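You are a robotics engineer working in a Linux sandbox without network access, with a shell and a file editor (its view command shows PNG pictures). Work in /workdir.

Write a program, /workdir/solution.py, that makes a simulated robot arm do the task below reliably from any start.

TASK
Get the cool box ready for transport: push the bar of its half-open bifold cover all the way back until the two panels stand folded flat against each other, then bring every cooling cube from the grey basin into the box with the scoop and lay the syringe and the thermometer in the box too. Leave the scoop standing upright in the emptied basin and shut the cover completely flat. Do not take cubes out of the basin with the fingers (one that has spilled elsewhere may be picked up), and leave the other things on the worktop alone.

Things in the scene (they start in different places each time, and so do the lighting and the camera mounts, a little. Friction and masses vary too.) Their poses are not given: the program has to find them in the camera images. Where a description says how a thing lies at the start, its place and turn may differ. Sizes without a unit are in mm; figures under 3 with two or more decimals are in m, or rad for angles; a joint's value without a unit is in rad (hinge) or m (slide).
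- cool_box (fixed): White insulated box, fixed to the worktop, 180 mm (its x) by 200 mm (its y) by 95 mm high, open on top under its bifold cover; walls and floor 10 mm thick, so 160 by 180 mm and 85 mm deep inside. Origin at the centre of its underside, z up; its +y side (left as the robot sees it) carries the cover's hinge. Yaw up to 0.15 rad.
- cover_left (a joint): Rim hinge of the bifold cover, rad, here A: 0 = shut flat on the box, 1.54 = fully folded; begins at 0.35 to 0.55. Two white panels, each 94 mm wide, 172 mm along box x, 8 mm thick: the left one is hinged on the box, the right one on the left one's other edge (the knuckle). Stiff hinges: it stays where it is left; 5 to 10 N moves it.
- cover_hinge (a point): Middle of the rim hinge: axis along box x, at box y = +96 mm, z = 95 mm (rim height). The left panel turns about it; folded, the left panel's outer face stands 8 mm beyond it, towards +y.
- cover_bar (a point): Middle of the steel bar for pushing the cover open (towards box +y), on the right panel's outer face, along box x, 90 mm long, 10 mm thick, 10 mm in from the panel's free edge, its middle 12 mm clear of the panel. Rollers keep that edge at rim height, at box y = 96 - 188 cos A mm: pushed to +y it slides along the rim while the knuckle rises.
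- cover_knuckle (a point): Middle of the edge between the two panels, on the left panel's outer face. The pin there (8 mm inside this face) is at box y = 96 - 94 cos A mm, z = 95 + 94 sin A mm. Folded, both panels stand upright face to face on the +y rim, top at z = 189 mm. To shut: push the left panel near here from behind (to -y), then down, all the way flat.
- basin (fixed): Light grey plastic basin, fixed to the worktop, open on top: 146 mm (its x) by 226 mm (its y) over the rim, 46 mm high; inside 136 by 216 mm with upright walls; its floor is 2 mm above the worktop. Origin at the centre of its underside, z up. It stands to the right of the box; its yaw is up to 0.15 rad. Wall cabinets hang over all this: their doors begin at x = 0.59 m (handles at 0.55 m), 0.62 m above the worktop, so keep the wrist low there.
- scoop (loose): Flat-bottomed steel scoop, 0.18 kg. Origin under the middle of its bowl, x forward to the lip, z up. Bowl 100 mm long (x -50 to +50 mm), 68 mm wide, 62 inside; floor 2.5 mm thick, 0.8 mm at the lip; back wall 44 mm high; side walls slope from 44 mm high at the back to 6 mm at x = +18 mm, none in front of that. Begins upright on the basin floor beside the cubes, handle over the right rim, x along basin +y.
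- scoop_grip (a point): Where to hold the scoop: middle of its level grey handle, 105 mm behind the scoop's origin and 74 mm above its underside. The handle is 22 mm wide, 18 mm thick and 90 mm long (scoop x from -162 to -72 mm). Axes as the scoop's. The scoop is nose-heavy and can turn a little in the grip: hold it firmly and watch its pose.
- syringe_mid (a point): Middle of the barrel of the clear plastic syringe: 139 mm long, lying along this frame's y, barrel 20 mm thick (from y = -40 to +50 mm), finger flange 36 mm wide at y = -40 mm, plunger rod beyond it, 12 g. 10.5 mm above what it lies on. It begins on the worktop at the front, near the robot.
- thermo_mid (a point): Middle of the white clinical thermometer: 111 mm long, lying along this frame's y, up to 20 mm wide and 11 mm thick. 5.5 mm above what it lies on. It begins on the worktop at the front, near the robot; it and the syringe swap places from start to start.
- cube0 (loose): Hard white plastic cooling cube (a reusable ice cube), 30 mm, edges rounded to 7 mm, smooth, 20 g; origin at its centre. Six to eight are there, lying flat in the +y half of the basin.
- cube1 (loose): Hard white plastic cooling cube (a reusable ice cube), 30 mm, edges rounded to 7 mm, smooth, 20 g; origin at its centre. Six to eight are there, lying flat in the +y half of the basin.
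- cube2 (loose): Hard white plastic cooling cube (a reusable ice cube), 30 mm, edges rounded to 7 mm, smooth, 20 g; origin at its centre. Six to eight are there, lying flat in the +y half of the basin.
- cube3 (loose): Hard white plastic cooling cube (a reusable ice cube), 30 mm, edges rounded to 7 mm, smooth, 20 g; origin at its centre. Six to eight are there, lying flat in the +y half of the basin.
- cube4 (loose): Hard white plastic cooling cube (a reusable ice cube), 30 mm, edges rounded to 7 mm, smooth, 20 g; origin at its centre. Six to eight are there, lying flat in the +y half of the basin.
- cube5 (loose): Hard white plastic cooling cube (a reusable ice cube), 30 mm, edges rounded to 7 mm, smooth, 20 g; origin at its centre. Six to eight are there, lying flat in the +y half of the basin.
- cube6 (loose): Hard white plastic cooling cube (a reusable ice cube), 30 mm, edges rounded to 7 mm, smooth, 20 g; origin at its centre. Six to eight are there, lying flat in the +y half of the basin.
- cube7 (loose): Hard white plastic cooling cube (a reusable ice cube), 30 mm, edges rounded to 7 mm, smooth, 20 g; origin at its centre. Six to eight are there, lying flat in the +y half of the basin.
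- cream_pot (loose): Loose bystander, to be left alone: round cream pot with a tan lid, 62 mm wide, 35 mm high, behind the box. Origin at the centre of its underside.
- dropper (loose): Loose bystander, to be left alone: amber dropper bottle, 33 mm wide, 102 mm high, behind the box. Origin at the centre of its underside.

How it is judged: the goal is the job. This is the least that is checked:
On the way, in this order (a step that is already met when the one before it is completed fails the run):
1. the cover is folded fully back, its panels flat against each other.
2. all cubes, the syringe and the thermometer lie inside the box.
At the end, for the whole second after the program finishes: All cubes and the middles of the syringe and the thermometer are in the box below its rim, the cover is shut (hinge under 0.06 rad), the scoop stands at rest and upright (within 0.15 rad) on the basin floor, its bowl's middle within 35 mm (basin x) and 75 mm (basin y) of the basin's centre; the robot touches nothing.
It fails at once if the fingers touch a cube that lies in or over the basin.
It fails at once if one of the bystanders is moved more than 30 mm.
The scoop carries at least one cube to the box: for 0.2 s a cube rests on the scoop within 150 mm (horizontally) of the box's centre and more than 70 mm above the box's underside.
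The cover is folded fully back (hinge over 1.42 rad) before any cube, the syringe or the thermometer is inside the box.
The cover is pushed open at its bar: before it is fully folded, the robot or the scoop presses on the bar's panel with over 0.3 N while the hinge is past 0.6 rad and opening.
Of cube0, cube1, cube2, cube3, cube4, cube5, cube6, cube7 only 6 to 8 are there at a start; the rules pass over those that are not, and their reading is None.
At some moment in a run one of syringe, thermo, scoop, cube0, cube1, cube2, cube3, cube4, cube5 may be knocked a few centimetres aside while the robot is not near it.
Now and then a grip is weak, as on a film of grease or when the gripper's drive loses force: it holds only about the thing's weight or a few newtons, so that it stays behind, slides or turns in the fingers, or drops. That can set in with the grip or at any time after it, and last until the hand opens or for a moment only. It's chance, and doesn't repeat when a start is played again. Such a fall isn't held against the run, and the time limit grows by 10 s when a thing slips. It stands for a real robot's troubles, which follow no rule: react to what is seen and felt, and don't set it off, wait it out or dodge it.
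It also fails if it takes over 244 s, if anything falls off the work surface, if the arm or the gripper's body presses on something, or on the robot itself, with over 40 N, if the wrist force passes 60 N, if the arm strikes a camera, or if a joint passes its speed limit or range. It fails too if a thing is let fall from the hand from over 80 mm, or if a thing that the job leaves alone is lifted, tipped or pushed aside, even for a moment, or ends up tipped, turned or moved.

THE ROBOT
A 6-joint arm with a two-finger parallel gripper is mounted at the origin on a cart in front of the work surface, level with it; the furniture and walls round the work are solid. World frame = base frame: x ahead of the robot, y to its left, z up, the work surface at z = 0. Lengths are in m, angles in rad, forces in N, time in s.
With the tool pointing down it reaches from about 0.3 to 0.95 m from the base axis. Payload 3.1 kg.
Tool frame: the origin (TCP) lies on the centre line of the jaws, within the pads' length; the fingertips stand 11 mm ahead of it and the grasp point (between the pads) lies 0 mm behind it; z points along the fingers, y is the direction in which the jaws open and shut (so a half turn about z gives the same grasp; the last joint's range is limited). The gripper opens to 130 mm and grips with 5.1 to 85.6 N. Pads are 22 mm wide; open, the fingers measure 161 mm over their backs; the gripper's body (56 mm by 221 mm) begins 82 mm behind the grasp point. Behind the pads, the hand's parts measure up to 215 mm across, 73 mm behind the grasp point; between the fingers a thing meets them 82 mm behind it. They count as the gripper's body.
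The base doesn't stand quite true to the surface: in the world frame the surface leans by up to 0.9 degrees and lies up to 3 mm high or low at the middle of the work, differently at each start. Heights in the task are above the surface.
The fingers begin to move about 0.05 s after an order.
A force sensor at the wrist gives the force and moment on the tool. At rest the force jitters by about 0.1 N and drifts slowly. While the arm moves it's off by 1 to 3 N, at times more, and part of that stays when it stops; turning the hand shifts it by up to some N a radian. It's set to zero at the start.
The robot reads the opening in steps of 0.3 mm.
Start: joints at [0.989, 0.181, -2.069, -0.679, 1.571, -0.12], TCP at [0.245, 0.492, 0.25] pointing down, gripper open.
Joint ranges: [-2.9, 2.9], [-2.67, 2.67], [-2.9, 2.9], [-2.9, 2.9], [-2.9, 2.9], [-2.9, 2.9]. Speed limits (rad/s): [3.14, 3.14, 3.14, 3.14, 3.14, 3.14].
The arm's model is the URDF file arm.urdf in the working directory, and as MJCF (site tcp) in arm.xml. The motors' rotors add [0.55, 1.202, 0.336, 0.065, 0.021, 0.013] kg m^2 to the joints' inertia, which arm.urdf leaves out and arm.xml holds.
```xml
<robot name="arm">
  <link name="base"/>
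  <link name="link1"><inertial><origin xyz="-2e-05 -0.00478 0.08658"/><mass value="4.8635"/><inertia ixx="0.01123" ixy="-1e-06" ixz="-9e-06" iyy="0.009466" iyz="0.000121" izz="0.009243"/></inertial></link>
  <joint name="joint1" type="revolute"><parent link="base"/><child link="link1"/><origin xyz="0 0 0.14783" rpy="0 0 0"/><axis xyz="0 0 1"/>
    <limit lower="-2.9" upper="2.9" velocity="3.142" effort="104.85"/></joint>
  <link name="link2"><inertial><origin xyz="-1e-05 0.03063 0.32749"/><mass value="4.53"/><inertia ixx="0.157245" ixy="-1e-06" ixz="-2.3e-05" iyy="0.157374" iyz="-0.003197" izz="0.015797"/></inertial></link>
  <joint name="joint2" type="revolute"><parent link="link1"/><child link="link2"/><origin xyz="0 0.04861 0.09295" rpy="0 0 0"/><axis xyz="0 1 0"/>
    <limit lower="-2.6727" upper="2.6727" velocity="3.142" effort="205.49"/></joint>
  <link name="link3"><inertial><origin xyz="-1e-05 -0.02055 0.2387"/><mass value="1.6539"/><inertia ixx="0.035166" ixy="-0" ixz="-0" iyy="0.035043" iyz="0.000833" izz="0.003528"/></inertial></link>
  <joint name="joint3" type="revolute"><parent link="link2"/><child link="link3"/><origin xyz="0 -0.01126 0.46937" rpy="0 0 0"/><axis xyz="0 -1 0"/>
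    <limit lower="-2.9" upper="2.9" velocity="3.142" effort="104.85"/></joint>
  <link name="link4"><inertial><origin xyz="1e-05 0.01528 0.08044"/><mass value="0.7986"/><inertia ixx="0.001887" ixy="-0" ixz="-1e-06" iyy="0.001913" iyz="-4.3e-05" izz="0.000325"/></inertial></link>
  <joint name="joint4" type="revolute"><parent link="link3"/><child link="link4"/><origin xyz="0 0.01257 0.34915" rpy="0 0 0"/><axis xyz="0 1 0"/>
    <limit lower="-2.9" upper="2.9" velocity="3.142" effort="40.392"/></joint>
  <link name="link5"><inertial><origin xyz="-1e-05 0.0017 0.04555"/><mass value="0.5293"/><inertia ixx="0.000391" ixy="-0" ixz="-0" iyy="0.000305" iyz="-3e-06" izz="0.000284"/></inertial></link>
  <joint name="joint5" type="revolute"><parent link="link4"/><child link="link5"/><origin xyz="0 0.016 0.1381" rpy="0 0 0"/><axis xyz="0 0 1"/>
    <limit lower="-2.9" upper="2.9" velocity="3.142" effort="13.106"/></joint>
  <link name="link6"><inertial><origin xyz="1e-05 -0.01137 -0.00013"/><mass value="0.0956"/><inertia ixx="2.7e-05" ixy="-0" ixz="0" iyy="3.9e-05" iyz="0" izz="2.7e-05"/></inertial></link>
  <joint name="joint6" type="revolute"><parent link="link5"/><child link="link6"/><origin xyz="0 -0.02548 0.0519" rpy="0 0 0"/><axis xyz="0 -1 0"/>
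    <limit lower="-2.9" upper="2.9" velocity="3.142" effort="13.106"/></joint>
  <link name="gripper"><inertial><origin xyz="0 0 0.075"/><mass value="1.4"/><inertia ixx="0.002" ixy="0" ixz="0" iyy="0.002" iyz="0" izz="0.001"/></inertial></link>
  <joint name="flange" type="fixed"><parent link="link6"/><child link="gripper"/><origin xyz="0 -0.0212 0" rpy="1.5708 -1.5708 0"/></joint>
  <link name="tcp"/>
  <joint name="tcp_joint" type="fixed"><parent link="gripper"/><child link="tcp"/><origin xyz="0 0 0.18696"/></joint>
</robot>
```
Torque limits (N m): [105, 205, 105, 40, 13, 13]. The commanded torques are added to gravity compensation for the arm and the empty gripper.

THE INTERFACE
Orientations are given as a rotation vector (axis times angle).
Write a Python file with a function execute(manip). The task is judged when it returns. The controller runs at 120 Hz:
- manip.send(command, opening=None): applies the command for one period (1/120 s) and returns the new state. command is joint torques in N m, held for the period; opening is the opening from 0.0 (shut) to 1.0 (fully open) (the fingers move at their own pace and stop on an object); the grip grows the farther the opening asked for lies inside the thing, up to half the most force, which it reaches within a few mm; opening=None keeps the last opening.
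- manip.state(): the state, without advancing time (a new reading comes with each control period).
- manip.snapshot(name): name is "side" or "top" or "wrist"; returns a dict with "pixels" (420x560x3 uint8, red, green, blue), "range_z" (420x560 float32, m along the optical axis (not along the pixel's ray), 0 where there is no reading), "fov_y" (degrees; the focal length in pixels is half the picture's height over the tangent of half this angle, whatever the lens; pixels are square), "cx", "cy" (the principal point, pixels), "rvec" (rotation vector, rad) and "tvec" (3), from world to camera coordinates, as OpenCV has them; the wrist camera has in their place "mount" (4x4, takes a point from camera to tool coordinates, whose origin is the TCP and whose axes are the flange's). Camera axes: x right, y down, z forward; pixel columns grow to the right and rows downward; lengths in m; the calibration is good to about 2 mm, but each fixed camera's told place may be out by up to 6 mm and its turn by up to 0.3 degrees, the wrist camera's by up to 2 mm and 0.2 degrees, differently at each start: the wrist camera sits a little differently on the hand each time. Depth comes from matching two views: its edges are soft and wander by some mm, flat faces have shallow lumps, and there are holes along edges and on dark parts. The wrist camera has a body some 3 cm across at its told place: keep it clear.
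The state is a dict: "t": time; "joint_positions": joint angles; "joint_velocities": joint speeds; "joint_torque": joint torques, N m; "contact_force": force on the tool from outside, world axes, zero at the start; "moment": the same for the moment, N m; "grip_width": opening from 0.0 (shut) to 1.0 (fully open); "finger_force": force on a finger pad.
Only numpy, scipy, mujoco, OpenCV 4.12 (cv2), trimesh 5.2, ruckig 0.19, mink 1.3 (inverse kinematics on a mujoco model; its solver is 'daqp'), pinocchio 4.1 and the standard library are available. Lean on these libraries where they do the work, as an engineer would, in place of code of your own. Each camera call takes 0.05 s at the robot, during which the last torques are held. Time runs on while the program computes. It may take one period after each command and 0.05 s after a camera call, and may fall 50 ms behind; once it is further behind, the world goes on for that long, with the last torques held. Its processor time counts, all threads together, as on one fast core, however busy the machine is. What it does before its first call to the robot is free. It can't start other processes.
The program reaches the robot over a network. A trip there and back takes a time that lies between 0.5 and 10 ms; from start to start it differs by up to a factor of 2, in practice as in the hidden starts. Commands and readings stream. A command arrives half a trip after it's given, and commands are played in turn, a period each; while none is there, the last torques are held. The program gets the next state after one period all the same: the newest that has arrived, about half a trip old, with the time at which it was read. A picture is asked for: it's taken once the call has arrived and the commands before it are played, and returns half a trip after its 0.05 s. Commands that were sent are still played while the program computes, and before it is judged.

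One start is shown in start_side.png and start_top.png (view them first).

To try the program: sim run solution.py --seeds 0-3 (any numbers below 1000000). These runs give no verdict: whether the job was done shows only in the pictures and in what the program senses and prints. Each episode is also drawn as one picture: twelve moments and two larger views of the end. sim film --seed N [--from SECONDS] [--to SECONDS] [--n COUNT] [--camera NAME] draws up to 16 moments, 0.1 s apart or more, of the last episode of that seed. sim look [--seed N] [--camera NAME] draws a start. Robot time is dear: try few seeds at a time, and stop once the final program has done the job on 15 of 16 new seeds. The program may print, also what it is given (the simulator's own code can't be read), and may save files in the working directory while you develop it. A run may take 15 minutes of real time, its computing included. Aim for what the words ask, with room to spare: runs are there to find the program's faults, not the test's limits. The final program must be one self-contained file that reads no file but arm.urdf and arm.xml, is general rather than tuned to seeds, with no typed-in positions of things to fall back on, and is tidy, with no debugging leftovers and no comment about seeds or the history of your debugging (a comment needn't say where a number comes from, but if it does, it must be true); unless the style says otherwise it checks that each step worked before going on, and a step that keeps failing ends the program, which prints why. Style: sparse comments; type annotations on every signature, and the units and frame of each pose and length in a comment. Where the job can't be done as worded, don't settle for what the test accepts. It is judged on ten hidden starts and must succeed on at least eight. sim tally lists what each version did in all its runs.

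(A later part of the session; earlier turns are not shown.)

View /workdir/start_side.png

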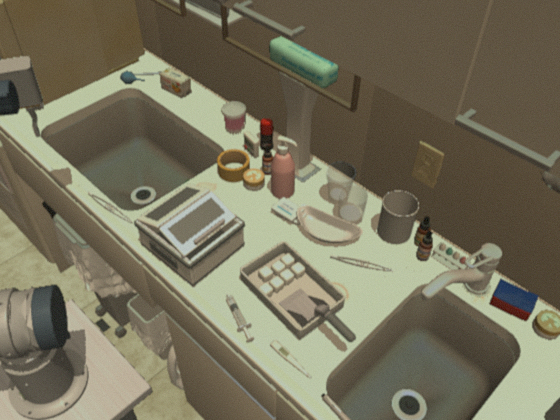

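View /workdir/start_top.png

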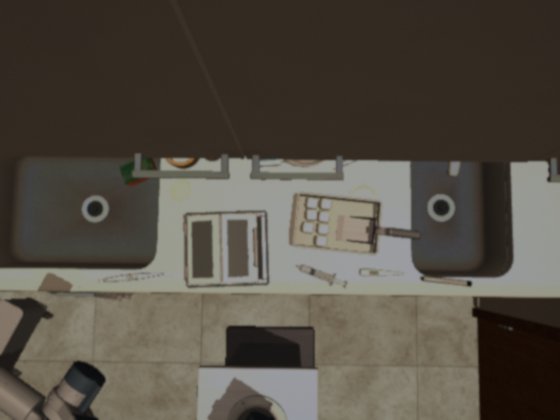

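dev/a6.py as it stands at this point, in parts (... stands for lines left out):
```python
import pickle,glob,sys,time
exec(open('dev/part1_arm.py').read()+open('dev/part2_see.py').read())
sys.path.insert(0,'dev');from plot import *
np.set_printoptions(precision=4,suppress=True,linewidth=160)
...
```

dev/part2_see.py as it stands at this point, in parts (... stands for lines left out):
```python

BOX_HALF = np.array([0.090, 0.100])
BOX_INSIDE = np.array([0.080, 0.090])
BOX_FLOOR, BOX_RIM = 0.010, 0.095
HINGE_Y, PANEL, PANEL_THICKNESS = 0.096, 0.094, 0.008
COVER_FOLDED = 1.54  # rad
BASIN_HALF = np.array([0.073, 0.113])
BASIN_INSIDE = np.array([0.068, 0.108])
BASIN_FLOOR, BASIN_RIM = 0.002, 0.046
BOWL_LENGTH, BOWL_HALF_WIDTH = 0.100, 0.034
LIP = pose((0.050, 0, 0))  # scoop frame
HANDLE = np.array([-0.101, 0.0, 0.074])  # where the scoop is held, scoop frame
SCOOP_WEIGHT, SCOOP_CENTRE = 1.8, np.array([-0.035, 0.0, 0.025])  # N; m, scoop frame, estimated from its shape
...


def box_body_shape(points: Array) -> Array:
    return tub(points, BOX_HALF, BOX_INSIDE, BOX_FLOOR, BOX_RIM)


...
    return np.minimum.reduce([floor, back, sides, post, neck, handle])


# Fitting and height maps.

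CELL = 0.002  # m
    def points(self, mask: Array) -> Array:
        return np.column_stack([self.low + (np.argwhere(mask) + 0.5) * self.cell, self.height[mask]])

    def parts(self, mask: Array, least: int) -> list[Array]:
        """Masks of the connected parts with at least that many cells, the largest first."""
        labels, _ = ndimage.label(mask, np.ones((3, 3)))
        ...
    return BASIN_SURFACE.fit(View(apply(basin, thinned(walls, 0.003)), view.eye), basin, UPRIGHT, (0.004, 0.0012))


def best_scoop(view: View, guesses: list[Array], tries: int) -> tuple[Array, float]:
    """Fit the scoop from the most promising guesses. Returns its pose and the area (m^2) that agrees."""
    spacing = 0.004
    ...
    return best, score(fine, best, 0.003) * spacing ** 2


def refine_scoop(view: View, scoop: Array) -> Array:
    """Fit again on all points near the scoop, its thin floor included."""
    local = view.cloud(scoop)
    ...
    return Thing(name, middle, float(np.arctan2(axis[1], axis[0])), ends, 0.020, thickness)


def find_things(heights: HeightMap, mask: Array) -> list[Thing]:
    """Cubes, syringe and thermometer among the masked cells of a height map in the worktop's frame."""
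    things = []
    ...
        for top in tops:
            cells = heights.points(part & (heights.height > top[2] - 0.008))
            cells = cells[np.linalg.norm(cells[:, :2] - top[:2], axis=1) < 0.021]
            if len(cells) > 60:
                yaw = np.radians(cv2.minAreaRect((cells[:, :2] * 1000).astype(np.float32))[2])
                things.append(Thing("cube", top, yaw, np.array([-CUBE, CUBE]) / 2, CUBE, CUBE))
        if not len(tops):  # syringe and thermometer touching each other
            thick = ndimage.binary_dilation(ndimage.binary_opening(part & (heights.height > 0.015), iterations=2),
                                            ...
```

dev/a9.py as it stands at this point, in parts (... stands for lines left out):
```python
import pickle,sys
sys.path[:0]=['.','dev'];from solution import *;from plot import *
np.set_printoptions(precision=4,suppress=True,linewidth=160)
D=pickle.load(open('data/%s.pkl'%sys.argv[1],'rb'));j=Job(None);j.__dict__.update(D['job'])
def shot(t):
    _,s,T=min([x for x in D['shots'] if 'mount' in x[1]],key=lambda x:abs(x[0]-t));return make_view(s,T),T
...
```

```bash
cd /workdir/dev; python - <<'E'
from ed import *
ed('part1_arm.py','''    def follow(self''','''    def brake(self) -> None:
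        """Bring a move that was cut short to a stop."""
        speed = self.v_ref
        count = int(np.abs(speed).max() / (7.0 * DT)) + 1
        for index in range(1, count + 1):
            self.step_joints(self.q_ref + speed * (1 - index / count) * DT)
        self.target = self.kinematics(self.q_ref)

    def follow(self''','''                self.step(self.target)
''','''                self.brake()
''')
ed('part2_see.py','''BOX_FLOOR, BOX_RIM = 0.010, 0.095''','''BOX_FLOOR, BOX_RIM = 0.010, 0.095
BOX_LINING = 0.017  # height at which the cameras see the box's floor''','tub(points, BOX_HALF, BOX_INSIDE, BOX_FLOOR, BOX_RIM)','tub(points, BOX_HALF, BOX_INSIDE, BOX_LINING, BOX_RIM)',
'''# Fitting and height maps.''','''def hand_shape(points: Array, gap: float) -> Array:
    """The hand in the tool frame, its pads gap apart, with the way it came from included."""
    mirrored = np.column_stack([points[:, 0], np.abs(points[:, 1]), points[:, 2]])
    fingers = slab(mirrored, (-FINGER_HALF_WIDTH, gap / 2, -0.08), (FINGER_HALF_WIDTH, gap / 2 + FINGER_THICKNESS, FINGERTIP))
    body = slab(points, (-0.031, -0.113, -0.35), (0.031, 0.113, -HAND_BEGINS))
    camera = slab(points, (0.0, -0.035, -0.35), (0.095, 0.035, -0.145))
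    return np.minimum.reduce([fingers, body, camera])


# Fitting and height maps.''',
'''    def parts(self''','''    def at(self, points: Array) -> Array:
        """Heights (m) of the cells under the points."""
        index = np.clip(((points[:, :2] - self.low) / self.cell).astype(int), 0, np.array(self.height.shape) - 1)
        return self.height[tuple(index.T)]

    def parts(self''')
ed('part1_arm.py','''UP = np''','''FINGER_HALF_WIDTH, FINGER_THICKNESS = 0.011, 0.016  # m, along tool x and y
HAND_BEGINS = 0.073  # m behind the TCP
UP = np''')
cut('part2_see.py','def best_scoop','def refine_scoop','''def best_scoop(view: View, loose: Array, guesses: list[Array], tries: int) -> tuple[Array, float]:
    """Fit the scoop to the view's loose points from the most promising guesses.

    Returns its pose and the area (m^2) that agrees with the view, less the area that would hang in seen-through air.
    """
    spacing = 0.004
    fine = View(thinned(loose, spacing), view.eye)
    coarse = View(thinned(fine.points, 0.009), view.eye)
    heights = HeightMap.of(view.points, WORK_LOW, WORK_HIGH, spacing)
    heights.height = ndimage.maximum_filter(np.nan_to_num(heights.height, nan=1.0), 3)
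    samples = SCOOP_SURFACE.points[::8]

    def score(sample: View, size: float, guess: Array, scale: float) -> float:
        placed = apply(guess, samples)
        in_air = np.count_nonzero(placed[:, 2] > heights.at(placed) + 2 * scale)
        return agreement(scoop_shape(sample.cloud(guess)), scale) * size ** 2 - in_air * 2 * SCOOP_SURFACE.spacing ** 2

    guesses = sorted(guesses, key=lambda guess: -score(coarse, 0.009, guess, 0.008))[:tries]
    fits = [SCOOP_SURFACE.fit(coarse, guess, ANY_WAY, (0.006, 0.003)) for guess in guesses]
    best = max(fits, key=lambda guess: score(fine, spacing, guess, 0.003))
    best = SCOOP_SURFACE.fit(fine, best, ANY_WAY, (0.002, 0.001))
    return best, score(fine, spacing, best, 0.003)


''')
cut('part2_see.py','@dataclass\nclass Thing','def find_things','''@dataclass
class Thing:
    """Something to be put into the box with the fingers."""
    name: str
    middle: Array  # m, worktop frame, at the height of its top
    yaw: float  # rad, of its length, worktop frame
    slope: float  # rad, by which it rises in that direction
    ends: Array  # m, its extent in that direction from the middle
    width: float  # m
    thickness: float  # m

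    def turned_round(self) -> Thing:
        return replace(self, yaw=self.yaw + np.pi, slope=-self.slope, ends=-self.ends[::-1])

    def held_at(self, shift: float) -> Thing:
        """The same thing, described from a point shift (m) along it."""
        return replace(self, middle=apply(pose(self.middle, self.yaw, -self.slope), (shift, 0, 0)), ends=self.ends - shift)

    def grasp(self) -> Array:
        """Tool pose for taking it, worktop frame."""
        lean = np.clip(self.slope, -0.5, 0.5)
        tips = max(0.0, self.middle[2] - self.thickness) + self.tips_over_underside()
        return tool_down((*self.middle[:2], tips + FINGERTIP), self.yaw, lean)

    def tips_over_underside(self) -> float:
        """Height (m) of the fingertips over its underside when it is held."""
        return 0.006 if self.name == "cube" else 0.001


def as_rod(cells: Array) -> Thing | None:
    """The syringe or the thermometer, if a patch of height map cells (m) is shaped like one."""
    middle = cells.mean(0)
    axis = np.linalg.eigh(np.cov(cells[:, :2].T))[1][:, 1]
    along = (cells[:, :2] - middle[:2]) @ axis
    across = (cells[:, :2] - middle[:2]) @ np.array([-axis[1], axis[0]])
    centre = np.abs(along) < 0.012
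    if centre.sum() < 20 or np.ptp(along) < 0.03:
        return None
    middle[2] = np.percentile(cells[centre, 2], 80)
    lying = middle[2] < 0.027
    slope = 0.0 if lying else float(np.arctan(np.polyfit(along, cells[:, 2], 1)[0]))
    along /= np.cos(slope)
    length, width = np.ptp(along), np.ptp(np.percentile(across, [8, 92]))
    row_of_cubes = not lying and middle[2] < 0.038 and abs(slope) < 0.1
    if row_of_cubes or width > 0.023 or not 0.06 < length < 0.155:
        return None
    thin = lying and middle[2] < 0.017
    name, full, thickness = ("thermometer", 0.111, 0.011) if thin else ("syringe", 0.139, 0.021)
    hidden = np.array([0.7, 0.7] if abs(slope) < 0.2 else [slope > 0, slope < 0]) * max(0.0, full - length)
    ends = np.array([along.min() - hidden[0], along.max() + hidden[1]])
    return Thing(name, middle, float(np.arctan2(axis[1], axis[0])), slope, ends, 0.020, thickness)


''')
ed('part2_see.py','''            if len(cells) > 60:''','''            if len(cells) > 60 and top[2] > 0.026:''','Thing("cube", top, yaw, np','Thing("cube", top, yaw, 0.0, np')
ed('part1_arm.py','import dataclass','import dataclass, replace')

f='part3_job.py'
ed(f,'''CARRY_HEIGHT = 0.135  # m, of the lip over the worktop
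FINGER_HALF = np.array([0.011, 0.008])  # m, half a finger's section, tool x and y
''','''CARRY_HEIGHT, HOVER_HEIGHT = 0.133, 0.068  # m, of the lip over the worktop: clear of the box, clear of the basin
LOOK_HEIGHT = 0.24  # m, of the TCP: clear of everything
HANDLE_GAP = 0.056  # m, between the pads on the way to and from the handle
''','''what the bowl has to clear
''','''what the bowl has to clear
    flattest: float  # rad, least pitch
''','max(DIG_PITCH, *needed)','max(self.flattest, *needed)',
'''        frame = basin @ pose(yaw=0.0 if sign > 0 else np.pi)
''','''        # Going backwards, the handle must stay above the box.
        frame, first, flattest = (basin, -0.076, DIG_PITCH) if sign > 0 else (basin @ pose(yaw=np.pi), -0.02, 0.25)
''','np.arange(-0.076, 0.068, 0.004)','np.arange(first, 0.068, 0.004)','BASIN_RIM), *behind])','BASIN_RIM), *behind], flattest)',
'''                options.append((min(caught.sum(), 4) - 0.45 * (ahead & ~caught).sum() - 300 * np.mean(aside[caught] ** 2)
                                - 0.4 * pitch - 3 * abs(run_up - 0.034) - 0.6 * repeats - (1.6 if sign < 0 else 0), stroke))''',
'''                left = sign * cubes[~caught, 0]
                loads_left = 0 if not len(left) else 1 if np.ptp(left) < 0.045 else 2
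                gain = min(caught.sum(), 4) - 0.45 * (ahead & ~caught).sum() - 1.2 * loads_left
                risk = 300 * np.mean(aside[caught] ** 2) + 0.4 * pitch + 3 * abs(run_up - 0.034) + 1.6 * (sign < 0)
                options.append((gain - risk - 0.8 * repeats, stroke))''')
cut(f,'def under_fingers','class Job','''def clashes(tool: Array, gap: float, obstacles: Array) -> int:
    """How many obstacle points (m, in the frame of the tool pose) the hand would meet, beyond a few stray ones."""
    return max(0, np.count_nonzero(hand_shape(apply(inverse(tool), obstacles), gap) < 0.001) - 3)


def facing_right(thing: Thing) -> Thing:
    """The thing, described in the direction that the hand can take up and carry to the box."""
    bearing = np.arctan2(thing.middle[1], thing.middle[0])
    return thing.turned_round() if abs(wrap(thing.yaw - bearing + 0.9)) > np.pi / 2 else thing


def plan_grasp(thing: Thing, obstacles: Array) -> tuple[Thing, float] | None:
    """The thing as it is best held and the gap (m) to come with, if there is room. obstacles: m, worktop frame."""
    ways = ([thing, replace(thing, yaw=thing.yaw + np.pi / 2)] if thing.name == "cube" else
            [thing.held_at(shift) for shift in (0.0, 0.008, -0.008, 0.016, -0.016, 0.026, -0.026)])
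    for slack in (0.026, 0.018, 0.010):
        for way in map(facing_right, ways):
            if not clashes(way.grasp(), thing.width + slack, obstacles):
                return way, thing.width + slack
    return None


def plan_scoop_grasp(scoop: Array, obstacles: Array) -> tuple[Array, float]:
    """Tool pose on the handle, as near the usual one as there is room for, and the gap (m) to come with."""
    _, pitch, roll = Rotation.from_matrix(scoop[:3, :3]).as_euler("ZYX")
    roll = wrap(roll, np.pi if abs(wrap(roll, np.pi)) < 0.9 else np.pi / 2)
    options = []
    for shift in (0.0, -0.012, 0.010, -0.026, -0.042):
        spot = apply(scoop, HANDLE + (shift, 0, 0))
        for share in (1.0, 0.5, 0.0):
            tool = (pose(spot, heading(scoop), share * np.clip(pitch, -0.45, 0.8), share * np.clip(roll, -0.45, 0.45))
                    @ tool_down((0, 0, 0), 0.0, GRIP_LEAN))
            for gap in (HANDLE_GAP, 0.036):
                hits = clashes(tool, gap, obstacles) + 100 * (spot[2] < 0.014)
                options.append((hits + 5 * abs(shift) + 0.3 * (1 - share) - gap, tool, gap))
    return min(options, key=lambda option: option[0])[1:]


def plan_rest(thing: Thing, cells: Array) -> tuple[Array, float]:
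    """Lowest steady place in the box for a held thing, among cells (m, box frame).

    Returns a pose in the box frame, on what the thing will lie on, x along its length, and the gap to open to (m).
    """
    cells = thinned(cells[cells[:, 2] > BOX_LINING + 0.003], 0.004)
    half, gap = (0.012 if thing.name == "thermometer" else 0.019), thing.width + 0.012
    reach = gap / 2 + FINGER_THICKNESS
    outline = np.array([(end, side, 0) for end in thing.ends for side in (-0.012, 0.012)])
    bar_y = apply(right_panel(COVER_FOLDED), BAR)[1] - BAR_RADIUS
    places = []
    for yaw in -ALONG_Y + np.linspace(-0.45, 0.45, 7):
        turned, skew = pose(yaw=yaw), abs(np.cos(yaw))
        for x, y in itertools.product(np.arange(-0.045, 0.046, 0.0075), np.arange(-0.066, 0.04, 0.006)):
            place = shifted(turned, (x, y, 0))
            corners = apply(place, outline)
            room = min(BOX_INSIDE[0] - np.abs(corners[:, 0]).max(), BOX_INSIDE[1] + corners[:, 1].min(),
                       bar_y - corners[:, 1].max(), BOX_INSIDE[0] - abs(x) - reach - 0.004,
                       BOX_INSIDE[1] + y - reach * skew - 0.014, bar_y - y - 0.11 * skew - 0.016)
            places.append((room, place))
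    enough = min(0.006, max(room for room, _ in places))
    options = []
    for room, place in places:
        if room < enough - 0.003:
            continue
        local = apply(inverse(place), cells)
        fore = highest(local, (0, -half), (thing.ends[1], half), BOX_FLOOR)
        aft = highest(local, (thing.ends[0], -half), (0, half), BOX_FLOOR)
        fingers = highest(local, (-FINGER_HALF_WIDTH - 0.002, -reach), (FINGER_HALF_WIDTH + 0.002, reach), BOX_FLOOR)
        level = max(fore, aft, fingers - 0.004)
        cost = level + 0.6 * (level - min(fore, aft)) + 12 * max(0.0, enough - room) - 0.2 * min(room, 0.015)
        options.append((cost, shifted(place, level * UP)))
    return min(options, key=lambda option: option[0])[1], gap


''')
ed('part1_arm.py','from dataclasses','import itertools\nfrom dataclasses')
cut(f,'class Job','    # The cover.','''class Job:
    """The steps of the task, and what is known about the scene."""

    def __init__(self, arm: Arm) -> None:
        self.arm = arm
        self.worktop, self.box, self.basin = np.eye(4), np.eye(4), np.eye(4)
        self.cover = 0.0  # hinge angle, rad
        self.keep_off: HeightMap | None = None  # 1 on the worktop's cells with things to be left alone
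        self.grip: Array | None = None  # the scoop's pose in the tool frame while it is held
        self.cube_count = 0
        self.loads = 0

    def report(self, text: str) -> None:
        print(f"{self.arm.time:6.1f} s  {text}")

    def run(self) -> None:
        self.survey()
        self.open_cover()
        for _ in range(3):
            self.empty_basin()
            if self.pack_by_hand():
                break
        else:
            raise Failure("cubes keep turning up in the basin")
        self.shut_cover()
        for _ in range(3):
            if self.scoop_stands(self.find_scoop([self.look_at_basin()])):
                return
            self.report("the scoop is out of place")
            self.empty_basin(cover_open=False)
        raise Failure("the scoop does not stand upright in the basin")

    # Looking.

    def rise(self, height: float) -> None:
        """Lift the TCP straight up to at least this height (m)."""
        if height > self.arm.target[2, 3] + 0.002:
            self.arm.move(shifted(self.arm.target, (height - self.arm.target[2, 3]) * UP), 0.2)

    def look_from(self, frame: Array, xyz: Any, lean: float = 0.09) -> View:
        """Wrist view with the TCP at xyz (m, in the frame) and the camera towards the frame's +y."""
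        self.arm.move(frame @ tool_down(xyz, ALONG_Y, lean))
        return self.arm.look("wrist")[0]

    def look_at_box(self) -> View:
        return self.look_from(self.box, (0, -0.07, LOOK_HEIGHT + 0.03))

    def look_at_basin(self) -> View:
        return self.look_from(self.basin, (0, -0.085, LOOK_HEIGHT))

    def look_around(self) -> list[View]:
        """Views of the box, of the worktop in front and of the basin."""
        front = between(self.box, self.basin, 0.75)
        return [self.look_at_box(), self.look_from(front, (-0.07, -0.04, LOOK_HEIGHT + 0.02)), self.look_at_basin()]

    def loose_points(self, points: Array) -> Array:
        """The points over the worktop that are not part of it, the basin, the box or what is to be left alone."""
        local = apply(inverse(self.worktop), points)
        keep = (local[:, 2] > 0.005) & (local[:, 2] < 0.3) & np.all((local[:, :2] > WORK_LOW) & (local[:, :2] < WORK_HIGH), 1)
        if self.keep_off:
            keep &= (self.keep_off.at(local) == 0) | (local[:, 2] > 0.2)
        points = points[keep]
        points = points[basin_shape(apply(inverse(self.basin), points)) > 0.004]
        local = apply(inverse(self.box), points)
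        return points[(box_body_shape(local) > 0.006) & (cover_shape(local, self.cover) > 0.008)]

    def loose_map(self, views: list[View], scoop: Array) -> tuple[HeightMap, Array]:
        """Height map of what is loose and its mask, without the scoop and what lies in the box below the rim."""
        points = self.loose_points(np.vstack([view.points for view in views]))
        points = points[scoop_shape(apply(inverse(scoop), points)) > 0.006]
        local = apply(inverse(self.box), points)
        points = points[~within(local, BOX_INSIDE) | ((local[:, 2] > 0.05) & (local[:, 1] < 0.058))]
        heights = HeightMap.of(apply(inverse(self.worktop), points), WORK_LOW, WORK_HIGH)
        mask = ndimage.binary_opening(heights.height > 0.005, np.ones((2, 2)))
        for part in heights.parts(mask, 25):
            cells = apply(inverse(self.box) @ self.worktop, heights.points(part))
            if within(cells, BOX_HALF).mean() > 0.5 and np.count_nonzero(cells[:, 2] > BOX_RIM - 0.002) < 15:
                mask &= ~part
        return heights, mask

    def obstacles(self, views: list[View], near: Array) -> Array:
        """Points on all that stands on the worktop around a spot (m), the hidden sides of box and basin included."""
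        box = BOX_SURFACE.joined(PANEL_SURFACE, left_panel(self.cover)).joined(PANEL_SURFACE, right_panel(self.cover))
        points = np.vstack([apply(self.box, box.points), apply(self.basin, BASIN_SURFACE.points),
                            *(view.points for view in views)])
        points = points[np.linalg.norm(points[:, :2] - near[:2], axis=1) < 0.2]
        return thinned(points[apply(inverse(self.worktop), points)[:, 2] > 0.007], 0.004)

    def survey(self) -> None:
        """Find worktop, box, basin and scoop, and mark what is to be left alone."""
        top, side = self.arm.look("top", "side")
        self.worktop = fit_worktop(top.points)
        box, basin = rough_places(np.vstack([top.cloud(self.worktop), side.cloud(self.worktop)]))
        self.box, self.basin = self.worktop @ box, self.worktop @ basin
        views = self.look_around()
        self.worktop = fit_worktop(np.vstack([view.points for view in views]))
        self.box, self.cover = fit_box(views[0], self.worktop @ box)
        self.basin = fit_basin(views[2], self.worktop @ basin)
        at_basin = View(views[2].points[within(views[2].cloud(self.basin), BASIN_HALF + (0.02, 0.14))], views[2].eye)
        scoop = self.find_scoop([at_basin])
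        self.cube_count = len(self.cubes_in_basin([(at_basin, scoop)]))
        self.mark_bystanders(*self.loose_map(views, scoop))
        self.report(f"{self.cube_count} cubes in the basin, cover at {self.cover:.2f} rad")

    def mark_bystanders(self, heights: HeightMap, mask: Array) -> None:
        """All that is loose outside box and basin is to be left alone, but for what lies in front of the basin."""
        cells = heights.points(mask)
        from_box, from_basin = (apply(inverse(frame) @ self.worktop, cells) for frame in (self.box, self.basin))
        in_front = (from_basin[:, 0] < 0) & (from_basin[:, 1] > -BASIN_HALF[1] - 0.08) & (from_box[:, 1] < 0)
        under_handle = within(from_basin, BASIN_HALF + (0.012, 0.08))
        mask[mask] = ~(in_front | under_handle | within(from_box, BOX_HALF, 0.02))
        others = np.zeros_like(mask)
        for part in heights.parts(mask, 25):
            others |= part
        self.keep_off = replace(heights, height=ndimage.binary_dilation(others, iterations=5))

    def find_scoop(self, views: list[View]) -> Array:
        """The scoop's pose, from the view that shows most of it."""
        found = []
        for view in views:
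            loose = self.loose_points(view.points)
            guesses = scoop_guesses(loose)
            if guesses:
                found.append((*best_scoop(view, loose, guesses, 6), view))
        scoop, area, view = max(found, key=lambda fit: fit[1], default=(None, 0.0, None))
        if area < 0.0015:
            raise Failure("the scoop cannot be found")
        return refine_scoop(view, scoop)

    def cubes_in_basin(self, sights: list[tuple[View, Array]]) -> Array:
        """Tops of the cubes in the basin (m, basin frame), from views with the scoop's pose in each."""
        clouds = []
        for view, scoop in sights:
            local = view.cloud(self.basin)
            local = local[within(local, BASIN_INSIDE, -0.003) & (local[:, 2] < HOVER_HEIGHT)]
            clouds.append(local[scoop_shape(apply(inverse(scoop) @ self.basin, local)) > 0.005])
        return cube_tops(HeightMap.of(np.vstack(clouds), -BASIN_INSIDE, BASIN_INSIDE), BASIN_FLOOR)

    def box_contents(self, view: View) -> HeightMap:
        """Height map of the box's inside, box frame."""
        local = view.cloud(self.box)
        return HeightMap.of(local[within(local, BOX_INSIDE, -0.004) & (local[:, 2] < BOX_RIM - 0.008)], -BOX_INSIDE, BOX_INSIDE)

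    def read_cover(self) -> None:
        self.cover = cover_angle(cover_points(self.look_at_box(), self.box))

''')
s=open(f).read().replace('FINGER_HALF[0]','FINGER_HALF_WIDTH').replace('self.rise(0.24)','self.rise(LOOK_HEIGHT)').replace('(0.24 - behind[2, 3])','(LOOK_HEIGHT - behind[2, 3])');open(f,'w').write(s)
cut(f,'    # The scoop.','def execute','''    # Holding things.

    def hold_on(self, least_force: float) -> None:
        """From now on, raise Slip if the fingers close any further or press with less than least_force (N)."""
        arm, held = self.arm, self.arm.width

        def watch() -> None:
            if arm.width < 0.6 * held or arm.state["finger_force"] < least_force:
                arm.watch = None
                raise Slip("it dropped from the fingers" if arm.width < 0.6 * held else "the grip gave way")

        arm.watch = watch

    def let_go(self, gap: float) -> None:
        self.arm.watch, self.arm.load_weight, self.grip = None, 0.0, None
        self.arm.set_width(gap)
        self.arm.wait_for_fingers()

    # The scoop.

    def lip_at(self, frame: Array, xyz: Any, pitch: float) -> Array:
        """Tool pose that puts the held scoop's lip at xyz (m, in the frame), pointing along +y, nose down by pitch."""
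        return frame @ pose(xyz, ALONG_Y, pitch) @ inverse(self.grip @ LIP)

    def move_scoop(self, goal: Array, speed: float = 0.25, spin: float = 1.0) -> None:
        if not self.arm.move(goal, speed, spin, self.arm.bumped(14), self.grip):
            raise Slip("the scoop ran into something")

    def bowl_in_basin(self, scoop: Array) -> bool:
        """Whether the bowl is in or straight over the basin."""
        return bool(within(apply(inverse(self.basin) @ scoop, BOWL_CORNERS), BASIN_HALF, 0.02).all())

    def scoop_stands(self, scoop: Array) -> bool:
        """Whether the scoop stands upright on the basin's floor, near its middle."""
        local = inverse(self.basin) @ scoop
        return bool(local[2, 2] > np.cos(0.08) and np.all(np.abs(local[:3, 3]) < (0.028, 0.065, 0.008)))

    def lift_clear(self) -> None:
        """Lift the held scoop until it can be moved sideways."""
        scoop = self.arm.target @ self.grip
        wanted = HOVER_HEIGHT if self.bowl_in_basin(scoop) else BOX_RIM + 0.02
        lift = wanted - apply(inverse(self.worktop) @ scoop, BOWL_CORNERS)[:, 2].min()
        under_bar = apply(inverse(self.box) @ scoop, BOWL_CORNERS)[:, 1].max() - 0.05
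        if lift > 0.003:
            back = max(0.0, under_bar) * self.box[:3, 1]
            self.arm.move(shifted(self.arm.target, lift * UP - back), 0.12, guard=self.arm.bumped(18))

    def take_scoop(self) -> None:
        """Find the scoop wherever it lies, grasp its handle and lift it."""
        arm = self.arm
        arm.set_width(MAX_OPENING)
        self.rise(LOOK_HEIGHT)
        views = [self.look_at_basin()]
        try:
            scoop = self.find_scoop(views)
        except Failure:
            scoop = None
        if scoop is None or not self.bowl_in_basin(scoop):
            views = self.look_around()
            scoop = self.find_scoop(views)
        handle = apply(scoop, HANDLE)
        view = self.look_from(pose((*handle[:2], 0), heading(scoop) - ALONG_Y), (0, 0, max(0.21, handle[2] + 0.1)))
        scoop = refine_scoop(view, best_scoop(view, self.loose_points(view.points), [scoop], 1)[0])
        obstacles = self.obstacles([view, *views], handle)
        grasp, gap = plan_scoop_grasp(scoop, obstacles[scoop_shape(apply(inverse(scoop), obstacles)) > 0.008])
        arm.set_width(gap)
        if not (arm.move(grasp @ pose((0, 0, -0.05)), 0.2, guard=arm.bumped(14)) and arm.move(grasp, 0.08, guard=arm.bumped(10))):
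            raise Slip("the way to the handle is blocked")
        arm.set_width(0.0)
        arm.wait_for_fingers()
        if not 0.014 < arm.width < 0.030:
            raise Slip("the handle was missed")
        self.grip = inverse(arm.tool) @ scoop
        arm.load_weight, arm.load_centre = SCOOP_WEIGHT, apply(self.grip, SCOOP_CENTRE)
        self.hold_on(15.0)
        self.lift_clear()
        self.check_scoop(0.2)

    def read_grip(self) -> tuple[View, bool]:
        """Look at the held scoop and update its pose in the hand. Returns the view and whether it was seen."""
        view, tool = self.arm.look("wrist")[0], self.arm.tool
        local = view.cloud(tool)
        near = self.loose_points(view.points[(np.abs(local[:, 1]) < 0.1) & (np.linalg.norm(local, axis=1) < 0.24)])
        scoop, area = best_scoop(view, near, [tool @ self.grip], 1)
        if area < 0.004:
            guesses = [tool @ pose(pitch=-turn) @ self.grip @ pose(HANDLE + (slide, 0, 0), roll=roll) @ pose(-HANDLE)
                       for turn in np.arange(-0.6, 1.3, 0.12) for slide in (-0.015, 0.0, 0.02, 0.04) for roll in (-0.6, 0, 0.6)]
            scoop, area = best_scoop(view, near, [scoop, *guesses], 4)
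        if area > 0.0015:
            self.grip = inverse(tool) @ scoop
            self.arm.load_centre = apply(self.grip, SCOOP_CENTRE)
        return view, area > 0.0015

    def check_scoop(self, most_turn: float = 0.12) -> View:
        """Look at the held scoop; raise Slip if it has slid, or turned by more than most_turn (rad)."""
        before = self.grip
        view, seen = self.read_grip()
        if not seen:
            raise Slip("the scoop is not where it was held")
        turned = np.linalg.norm(turn_between(before, self.grip))
        slid = np.linalg.norm(apply(self.grip, HANDLE) - apply(before, HANDLE))
        if turned > most_turn or slid > 0.008:
            raise Slip(f"the scoop turned by {turned:.2f} rad and slid by {1000 * slid:.0f} mm")
        if np.linalg.norm(turn_between(USUAL_GRIP, self.grip)) > 0.22 or np.linalg.norm(apply(self.grip, HANDLE)) > 0.018:
            raise Slip("the scoop sits askew in the hand")
        return view

    def cubes_on_scoop(self, view: View) -> Array:
        """Tops of the cubes on the held scoop, m, scoop frame."""
        local, half = view.cloud(self.arm.tool @ self.grip), np.array([0.07, 0.055])
        local = local[within(local, half) & (local[:, 2] > 0.008) & (local[:, 2] < 0.07)]
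        return cube_tops(HeightMap.of(local[scoop_shape(local) > 0.004], -half, half), 0.002)

    def scan_basin(self) -> tuple[Array, int]:
        """Look past either side of the held scoop. Returns the cubes in the basin and the number on the scoop."""
        if not self.bowl_in_basin(self.arm.target @ self.grip):
            self.move_scoop(self.lip_at(self.basin, (-0.03, 0.085, CARRY_HEIGHT), 0.0))
        sights = []
        for x in (-0.048, 0.048):
            self.move_scoop(self.lip_at(self.basin, (x, 0.085, HOVER_HEIGHT), 0.0))
            sights.append((self.check_scoop(), self.arm.tool @ self.grip))
        return self.cubes_in_basin(sights), len(self.cubes_on_scoop(sights[-1][0]))

    def dig(self, stroke: Stroke) -> int:
        """Slide the scoop under the cubes and lift it. Returns how many it holds."""
        arm, lane = self.arm, stroke.lane
        pitch = stroke.pitch(stroke.start)
        if stroke.frame is not self.basin:
            self.move_scoop(self.lip_at(self.basin, (0, 0.03, HOVER_HEIGHT), 0.1))
        self.move_scoop(self.lip_at(stroke.frame, (0.9 * lane, stroke.start, HOVER_HEIGHT), pitch))
        frame = fit_basin(self.check_scoop(), stroke.frame)
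        self.move_scoop(self.lip_at(frame, (0.95 * lane, stroke.start, BASIN_FLOOR + 0.006), pitch), 0.07)
        arm.hold(0.2)
        arm.move(self.lip_at(frame, (lane, stroke.start, BASIN_FLOOR - 0.005), pitch), 0.01, guard=arm.pushed(UP, 1.5))
        floor = min((inverse(frame) @ arm.target @ self.grip @ LIP)[2, 3], BASIN_FLOOR + 0.0005)
        arm.move(self.lip_at(frame, (lane, stroke.start, floor), pitch), 0.02, guard=arm.bumped(10))
        length = BASIN_INSIDE[1] - 0.001 - stroke.start

        def sliding(share: float) -> Array:
            lip = stroke.start + share * length
            return self.lip_at(frame, (lane, lip, floor), stroke.pitch(lip))

        if np.linalg.norm(sliding(0.0)[:3, 3] - arm.target[:3, 3]) > 0.001:
            raise Slip("the lip does not reach the basin's floor")
        arm.follow(sliding, max(length / 0.055, 5 * (pitch - stroke.flattest), 1.2), arm.pushed(-frame[:3, 1], 14))
        lip = (inverse(frame) @ arm.tool @ self.grip @ LIP)[1, 3] - 0.0015
        if not arm.move(self.lip_at(frame, (0.97 * lane, lip, 0.046), CARRY_PITCH), 0.045, 0.35, arm.bumped(18), self.grip @ LIP):
            raise Slip("the scoop is caught in the basin")
        self.move_scoop(self.lip_at(frame, (0.6 * lane, lip - 0.02, HOVER_HEIGHT + 0.025), CARRY_PITCH), 0.1)
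        load = self.cubes_on_scoop(self.check_scoop())
        if np.any(np.abs(load[:, 1]) > 0.022) or np.any(load[:, 0] > 0.036):
            self.jiggle()
            load = self.cubes_on_scoop(self.check_scoop())
        if stroke.frame is not self.basin:
            self.move_scoop(self.lip_at(self.basin, (0, 0.04, HOVER_HEIGHT + 0.025), CARRY_PITCH), spin=0.9)
        return len(load)

    def jiggle(self) -> None:
        """Shake the load over the basin, so that a cube on the edge settles or falls back now."""
        start = self.arm.target
        for share in np.linspace(0, 1, round(1.4 / DT)):
            phase = 2 * np.pi * 4 * share
            self.arm.step(shifted(start, 0.006 * np.sin(np.pi * share) ** 2 * np.array([np.sin(phase), np.cos(phase), 0])))

    def pour(self) -> None:
        """Carry the load over, lower the bowl into the box and tip it."""
        x, y = ((0.03, 0.035), (0.03, 0.0), (-0.03, 0.03), (0.0, 0.0))[self.loads % 4]
        self.loads += 1
        lip = apply(inverse(self.basin) @ self.arm.target @ self.grip, LIP[:3, 3])
        self.move_scoop(self.lip_at(self.basin, (*lip[:2], CARRY_HEIGHT), CARRY_PITCH), 0.15)
        self.move_scoop(self.lip_at(self.box, (x, 0.035, CARRY_HEIGHT), CARRY_PITCH), 0.2)
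        self.move_scoop(self.lip_at(self.box, (x, 0.035, 0.075), 0.05), 0.12)
        for pitch in (POUR_PITCH, POUR_PITCH + 0.2):
            self.move_scoop(self.lip_at(self.box, (x, y, 0.062), pitch), 0.1, 0.6)
            self.arm.hold(0.2)
            self.move_scoop(self.lip_at(self.box, (x, y - 0.02, 0.118), pitch), 0.1)
            if not len(self.cubes_on_scoop(self.check_scoop())):
                break

    def set_scoop_down(self, cubes: Array) -> None:
        """Stand the scoop in the basin, clear of the cubes (m, basin frame). One that hangs is laid over its lip."""
        arm = self.arm

        def cost(spot: tuple[float, float]) -> float:
            overlap = np.minimum(0.052 - np.abs(cubes[:, 0] - spot[0]), 0.07 - np.abs(cubes[:, 1] - spot[1] + 0.05))
            return 50 * np.maximum(overlap, 0).sum() + abs(spot[0]) + abs(spot[1] - 0.035)

        x, y = min(itertools.product(np.linspace(-0.028, 0.028, 9), np.linspace(0.002, 0.098, 9)), key=cost)
        level = self.lip_at(self.basin, (x, y, 0), 0.0)
        _, lean, roll = Rotation.from_matrix((inverse(tool_down((0, 0, 0), heading(level))) @ level)[:3, :3]).as_euler("ZYX")
        hanging, canted = lean - np.clip(lean, -0.5, 0.35), roll - np.clip(roll, -0.6, 0.6)

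        def lip_down(z: float, left: float = 1.0) -> Array:
            lip = pose((x, y, z), ALONG_Y, left * hanging, -canted)
            return self.basin @ lip @ inverse(self.grip @ LIP)

        height = apply(inverse(self.basin) @ arm.target @ self.grip, BOWL_CORNERS)[:, 2].min()
        arm.move(lip_down(max(height, HOVER_HEIGHT) - min(0.0, 0.1 * hanging)), 0.2, 1.0, arm.bumped(20), self.grip @ LIP)
        if arm.move(lip_down(BASIN_FLOOR + 0.008), 0.1, guard=arm.bumped(8)):
            arm.hold(0.15)
            arm.move(lip_down(BASIN_FLOOR - 0.002), 0.015, guard=arm.pushed(UP, 1.5))
        if hanging > 0.03:
            start = arm.target
            arm.follow(lambda share: shifted(start, (lip_down(0, 1 - share) - lip_down(0))[:3, 3]),
                       0.5 + 2 * hanging, arm.bumped(15))
        self.release_scoop()

    def release_scoop(self) -> None:
        self.let_go(0.04)
        self.arm.move(self.arm.target @ pose((0, 0, -0.04)), 0.15)

    def recover_scoop(self) -> None:
        """After a slip, end with an open hand; a scoop that is still held is stood in the basin first."""
        arm = self.arm
        arm.watch = None
        arm.brake()
        arm.hold(0.3)
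        try:
            if self.grip is not None and arm.width > 0.012:
                self.hold_on(0.0)
                view, _ = self.read_grip()
                scoop = arm.tool @ self.grip
                resting = apply(inverse(self.basin) @ scoop, BOWL_CORNERS)[:, 2].min() < 0.012 and arm.tool[2, 3] < 0.11
                if not (resting and self.bowl_in_basin(scoop)):
                    for _ in range(2):  # it may swing further once it is off the ground
                        self.lift_clear()
                        self.read_grip()
                    self.lift_clear()
                    arm.move(self.basin @ tool_down((0, -0.1, arm.target[2, 3]), ALONG_Y, GRIP_LEAN), 0.15, 0.8, arm.bumped(20))
                    self.set_scoop_down(self.cubes_in_basin([(view, scoop), (self.read_grip()[0], arm.tool @ self.grip)]))
                    return
        except Slip as slip:
            self.report(f"on the way back {slip}")
            arm.brake()
        self.release_scoop()

    def empty_basin(self, cover_open: bool = True) -> None:
        """Scoop all cubes into the box and stand the scoop in the basin."""
        failed: list[Stroke] = []
        slips = 0
        while len(failed) < 5 and slips < 7 and self.loads < 10:
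            try:
                if self.grip is None:
                    self.take_scoop()
                cubes, load = self.scan_basin()
                if not load and not len(cubes):
                    self.set_scoop_down(cubes)
                    return
                if not cover_open:
                    self.set_scoop_down(cubes)
                    raise Failure("a cube was overlooked in the basin")
                if not load:
                    failed.append(plan_stroke(self.basin, cubes, failed))
                    load = self.dig(failed[-1])
                    self.report(f"scooped {load} of {len(cubes)} cubes")
                if load:
                    failed.clear()
                    self.pour()
            except Slip as slip:
                self.report(f"taking the scoop anew: {slip}")
                slips += 1
                self.recover_scoop()
        raise Failure("the cubes cannot be scooped out of the basin")

    # Syringe, thermometer and spilled cubes.

    def things_outside(self, views: list[View], scoop: Array) -> list[Thing]:
        """What still has to go into the box by hand. Cubes in the basin are the scoop's business."""
        to_basin = inverse(self.basin) @ self.worktop
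        things = [thing for thing in find_things(*self.loose_map(views, scoop))
                  if thing.name != "cube" or not within(apply(to_basin, [thing.middle]), BASIN_HALF, 0.008)[0]]
        return sorted(things, key=lambda thing: ("cube", "thermometer", "syringe").index(thing.name))

    def pack_by_hand(self) -> bool:
        """Lay spilled cubes, syringe and thermometer in the box until none is seen outside it.

        Returns False if the basin turns out to need the scoop again first.
        """
        for _ in range(8):
            self.arm.set_width(MAX_OPENING)
            self.rise(LOOK_HEIGHT)
            views = self.look_around()
            scoop = self.find_scoop(views[2:])
            if len(self.cubes_in_basin([(views[2], scoop)])):
                return False
            things = self.things_outside(views, scoop)
            if not self.handled:
                self.count_cubes(views[0], sum(thing.name == "cube" for thing in things))
            if not things:
                if missing := {"syringe", "thermometer"} - self.handled:
                    raise Failure(f"the {' and the '.join(missing)} cannot be found")
                return True
            box_view = views[0]
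            for thing in things:
                try:
                    self.lay_in_box(self.pick(thing, views, scoop), self.box_contents(box_view))
                    self.report(f"{thing.name} laid in the box")
                except Slip as slip:
                    self.report(f"{thing.name}: {slip}")
                    self.arm.brake()
                    self.let_go(min(self.arm.width, thing.width) + 0.012)
                    break
                if thing is not things[-1]:
                    self.arm.set_width(MAX_OPENING)
                    box_view = self.look_at_box()
        raise Failure("not everything could be laid in the box")

    def count_cubes(self, box_view: View, spilled: int) -> None:
        tops = cube_tops(self.box_contents(box_view), BOX_FLOOR)
        inside = len(tops) + np.count_nonzero(tops[:, 2] > BOX_FLOOR + 1.8 * CUBE)
        self.report(f"basin empty; of {self.cube_count} cubes {inside} are seen in the box and {spilled} beside it")

    def pick(self, thing: Thing, views: list[View], scoop: Array) -> Thing:
        """Grasp a thing from above after a closer look. Returns it as held, its length along tool x."""
        arm, thing = self.arm, facing_right(thing)
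        arm.move(self.worktop @ tool_down((*thing.middle[:2], LOOK_HEIGHT - 0.01), thing.yaw))
        close = arm.look("wrist")[0]
        near = [other for other in self.things_outside([close], scoop)
                if (other.name == "cube") == (thing.name == "cube") and np.linalg.norm(other.middle - thing.middle) < 0.06]
        if not near:
            raise Slip("it is not where it was seen")
        thing = min(near, key=lambda other: np.linalg.norm(other.middle - thing.middle))
        obstacles = apply(inverse(self.worktop), self.obstacles([close, *views], thing.middle))
        obstacles = obstacles[slab(apply(inverse(pose(thing.middle, thing.yaw, -thing.slope)), obstacles),
                                   (thing.ends[0], -thing.width / 2, -thing.thickness), (thing.ends[1], thing.width / 2, 0)) > 0.004]
        plan = plan_grasp(thing, obstacles)
        if plan is None:
            self.drag_free(thing, obstacles)
            raise Slip("there was no room for the fingers")
        thing, gap = plan
        grasp = self.worktop @ thing.grasp()
        arm.set_width(gap)
        self.come_down(grasp, 6)
        arm.set_width(0.0)
        arm.wait_for_fingers()
        if not 0.006 < arm.width < thing.width + 0.014:
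            raise Slip("the fingers missed it")
        self.handled.add(thing.name)
        self.hold_on(0.0)
        return thing

    def come_down(self, goal: Array, force: float) -> None:
        """Go to a tool pose along the fingers' direction, the last stretch slowly and up to a force (N)."""
        arm = self.arm
        arm.move(goal @ pose((0, 0, -max(0.05, arm.target[2, 3] - goal[2, 3] - 0.02))))
        if not arm.move(goal @ pose((0, 0, -0.025)), 0.18, guard=arm.bumped(10)):
            raise Slip("the way down to it is blocked")
        arm.hold(0.1)
        arm.move(goal, 0.035, guard=arm.pushed(UP, force))

    def drag_free(self, thing: Thing, obstacles: Array) -> None:
        """Press a fingertip on a hemmed-in thing and draw it away from its neighbours (m, worktop frame)."""
        arm = self.arm
        local = apply(inverse(pose(thing.middle, thing.yaw)), obstacles)
        close = local[within(local, np.array([0.03, 0.045])) & (local[:, 2] > -thing.thickness)]
        if not len(close):
            return
        away = -close.mean(0) * (thing.name == "cube", 1, 0)
        away = apply(pose(yaw=thing.yaw), away / np.linalg.norm(away))
        across = facing_right(replace(thing, yaw=np.arctan2(away[1], away[0])))
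        press = tool_down(thing.middle + 0.004 * away + (FINGERTIP - 0.004) * UP, across.yaw)
        if clashes(shifted(press, 0.008 * UP), 0.0, obstacles):
            return
        arm.set_width(0.0)
        self.come_down(self.worktop @ press, 2.5)
        arm.move(shifted(arm.target, 0.03 * away), 0.03, guard=arm.bumped(10))
        arm.move(shifted(arm.target, 0.02 * UP))

    def lay_in_box(self, thing: Thing, contents: HeightMap) -> None:
        """Carry the held thing over (a cube round the basin, never across it) and lower it onto the box's contents."""
        arm = self.arm
        rest, gap = plan_rest(thing, contents.points(np.isfinite(contents.height)))
        lowest = BOX_RIM - HAND_BEGINS + 0.005
        height = max(lowest, rest[2, 3] + thing.tips_over_underside() + FINGERTIP + 0.001)
        goal = self.box @ tool_down((*rest[:2, 3], height), heading(rest))
        carry = BOX_RIM + 0.04 + 0.1 * abs(np.sin(thing.slope))
        arm.move(shifted(arm.target, max(0.02, carry - arm.target[2, 3]) * UP), 0.15)
        if thing.name == "cube":
            x, y, _ = apply(inverse(self.basin), arm.target[:3, 3])
            side = (BASIN_HALF[0] + 0.04) * (1 if x > BASIN_HALF[0] else -1)
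            corners = [(side, y)] if y < -BASIN_HALF[1] and abs(x) < abs(side) else []
            corners += [(side, BASIN_HALF[1] + 0.04)] if y < BASIN_HALF[1] + 0.01 else []
            for corner in corners:
                arm.move(shifted(arm.target, apply(self.basin, (*corner, carry)) - arm.target[:3, 3]), 0.25)
        arm.move(shifted(goal, (arm.target[2, 3] - goal[2, 3]) * UP), 0.25)
        if arm.move(shifted(goal, 0.015 * UP), 0.12, guard=arm.pushed(UP, 8)):
            arm.hold(0.1)
            arm.move(goal, 0.03, guard=arm.pushed(UP, 3))
        self.let_go(max(gap, arm.width + 0.008))
        self.rise(LOOK_HEIGHT - 0.03)


''')
ed(f,'''        self.cube_count = 0
''','''        self.handled: set[str] = set()  # names of the things that the fingers have held
        self.cube_count = 0
''')
ed('part2_see.py','''LIP = pose''','''BOWL_CORNERS = np.array([(x, y, 0) for x in (-0.05, 0.05) for y in (-0.034, 0.034)])  # scoop frame
LIP = pose''')
E
cd ..; sh dev/build.sh
cat > dev/a10.py <<'E'
import pickle,sys,time,glob
sys.path[:0]=['.','dev'];from solution import *;import solution
np.set_printoptions(precision=3,suppress=True,linewidth=160)
bs=best_scoop
def b2(*a):
    r=bs(*a);print('   area %.4f n=%d'%(r[1],len(a[2])));return r
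solution.best_scoop=b2
for f in ('r65153','r21206'):
    D=pickle.load(open('data/%s.pkl'%f,'rb'));W=[(t,make_view(s,T),T) for t,s,T in D['shots']]
    class A:
        time=0
        def look(s,*a): return [W[0][1],W[1][1]] if len(a)==2 else [s.v]
    j=Job(A());j.look_around=lambda:[w[1] for w in W[2:5]];t=time.time();j.survey();print(time.time()-t);j.cover=1.54
    c=j.cubes_in_basin([(W[4][1],j.find_scoop([W[4][1]]))]);st=plan_stroke(j.basin,c,[]);print(st.lane,st.start)
    for e in D['ev']:
        if e[0]=='check_scoop':
            w=min(W,key=lambda w:abs(w[0]-e[2]));j.arm.v=w[1];j.arm.tool=w[2];j.grip=USUAL_GRIP;t=time.time();j.read_grip();print(turn_between(USUAL_GRIP,j.grip),j.cubes_on_scoop(w[1]).T[:2].round(3).tolist(),time.time()-t)
        if e[0] in('pick',):
            i=int(np.argmin([abs(w[0]-e[1]) for w in W]));vs=[w[1] for w in W[i-2:i+1]];t=time.time();S=j.find_scoop(vs[2:]);T=j.things_outside(vs,S);print(e[1],T,time.time()-t);j.count_cubes(vs[0],0)
            for th in T:
                t=time.time();ob=apply(inverse(j.worktop),j.obstacles(vs,th.middle));p=plan_grasp(th,ob);c=j.box_contents(vs[0]);print(p and (p[0].ends,p[1]),plan_rest(p[0],c.points(np.isfinite(c.height)))[0][:3,3],time.time()-t)
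E
python dev/a10.py
```

```text
   area 0.0077 n=576
   0.0 s  7 cubes in the basin, cover at 0.35 rad
0.5794274806976318
   area 0.0077 n=1152
0.032 0.004000000000000073
   area 0.0150 n=1
[ 0.001 -0.008 -0.008] [[], []] 0.05144047737121582
   area 0.0128 n=1
[ 0.001 -0.008 -0.001] [[], []] 0.04391002655029297
   area 0.0142 n=1
[-0.002 -0.009 -0.008] [[], []] 0.04682421684265137
   area 0.0085 n=1
[ 0.005  0.    -0.008] [[0.001, -0.001, 0.027, 0.029], [0.014, -0.014, -0.016, 0.016]] 0.0587918758392334
   area 0.0140 n=1
[ 0.002 -0.026 -0.008] [[], []] 0.04206347465515137
   area 0.0121 n=1
[ 0.004 -0.031 -0.008] [[], []] 0.04527544975280762
   area 0.0147 n=1
[-0.    -0.028  0.002] [[], []] 0.04170727729797363
   area 0.0101 n=1
[-0.005 -0.022  0.003] [[0.003, 0.029, 0.029], [0.016, 0.016, -0.014]] 0.05077362060546875
   area 0.0144 n=1
[ 0.004 -0.045 -0.01 ] [[], []] 0.04927706718444824
   area 0.0117 n=1
[-0.    -0.044 -0.005] [[], []] 0.04631829261779785
   area 0.0086 n=936
54.0833 [Thing(name='thermometer', middle=array([ 0.424, -0.119,  0.011]), yaw=1.4190779410084318, slope=0.0, ends=array([-0.069,  0.049]), width=0.02, thickness=0.011), Thing(name='syringe', middle=array([ 0.389, -0.234,  0.021]), yaw=1.9664720957939958, slope=0.0, ends=array([-0.074,  0.069]), width=0.02, thickness=0.021)] 0.4074733257293701
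   0.0 s  basin empty; of 7 cubes 9 are seen in the box and 0 beside it
Traceback (most recent call last):
  File "/workdir/dev/a10.py", line 21, in <module>
    t=time.time();ob=apply(inverse(j.worktop),j.obstacles(vs,th.middle));p=plan_grasp(th,ob);c=j.box_contents(vs[0]);print(p and (p[0].ends,p[1]),plan_rest(p[0],c.points(np.isfinite(c.height)))[0][:3,3],time.time()-t)
                                                                                                                                                            ~^^^
TypeError: 'NoneType' object is not subscriptable
```

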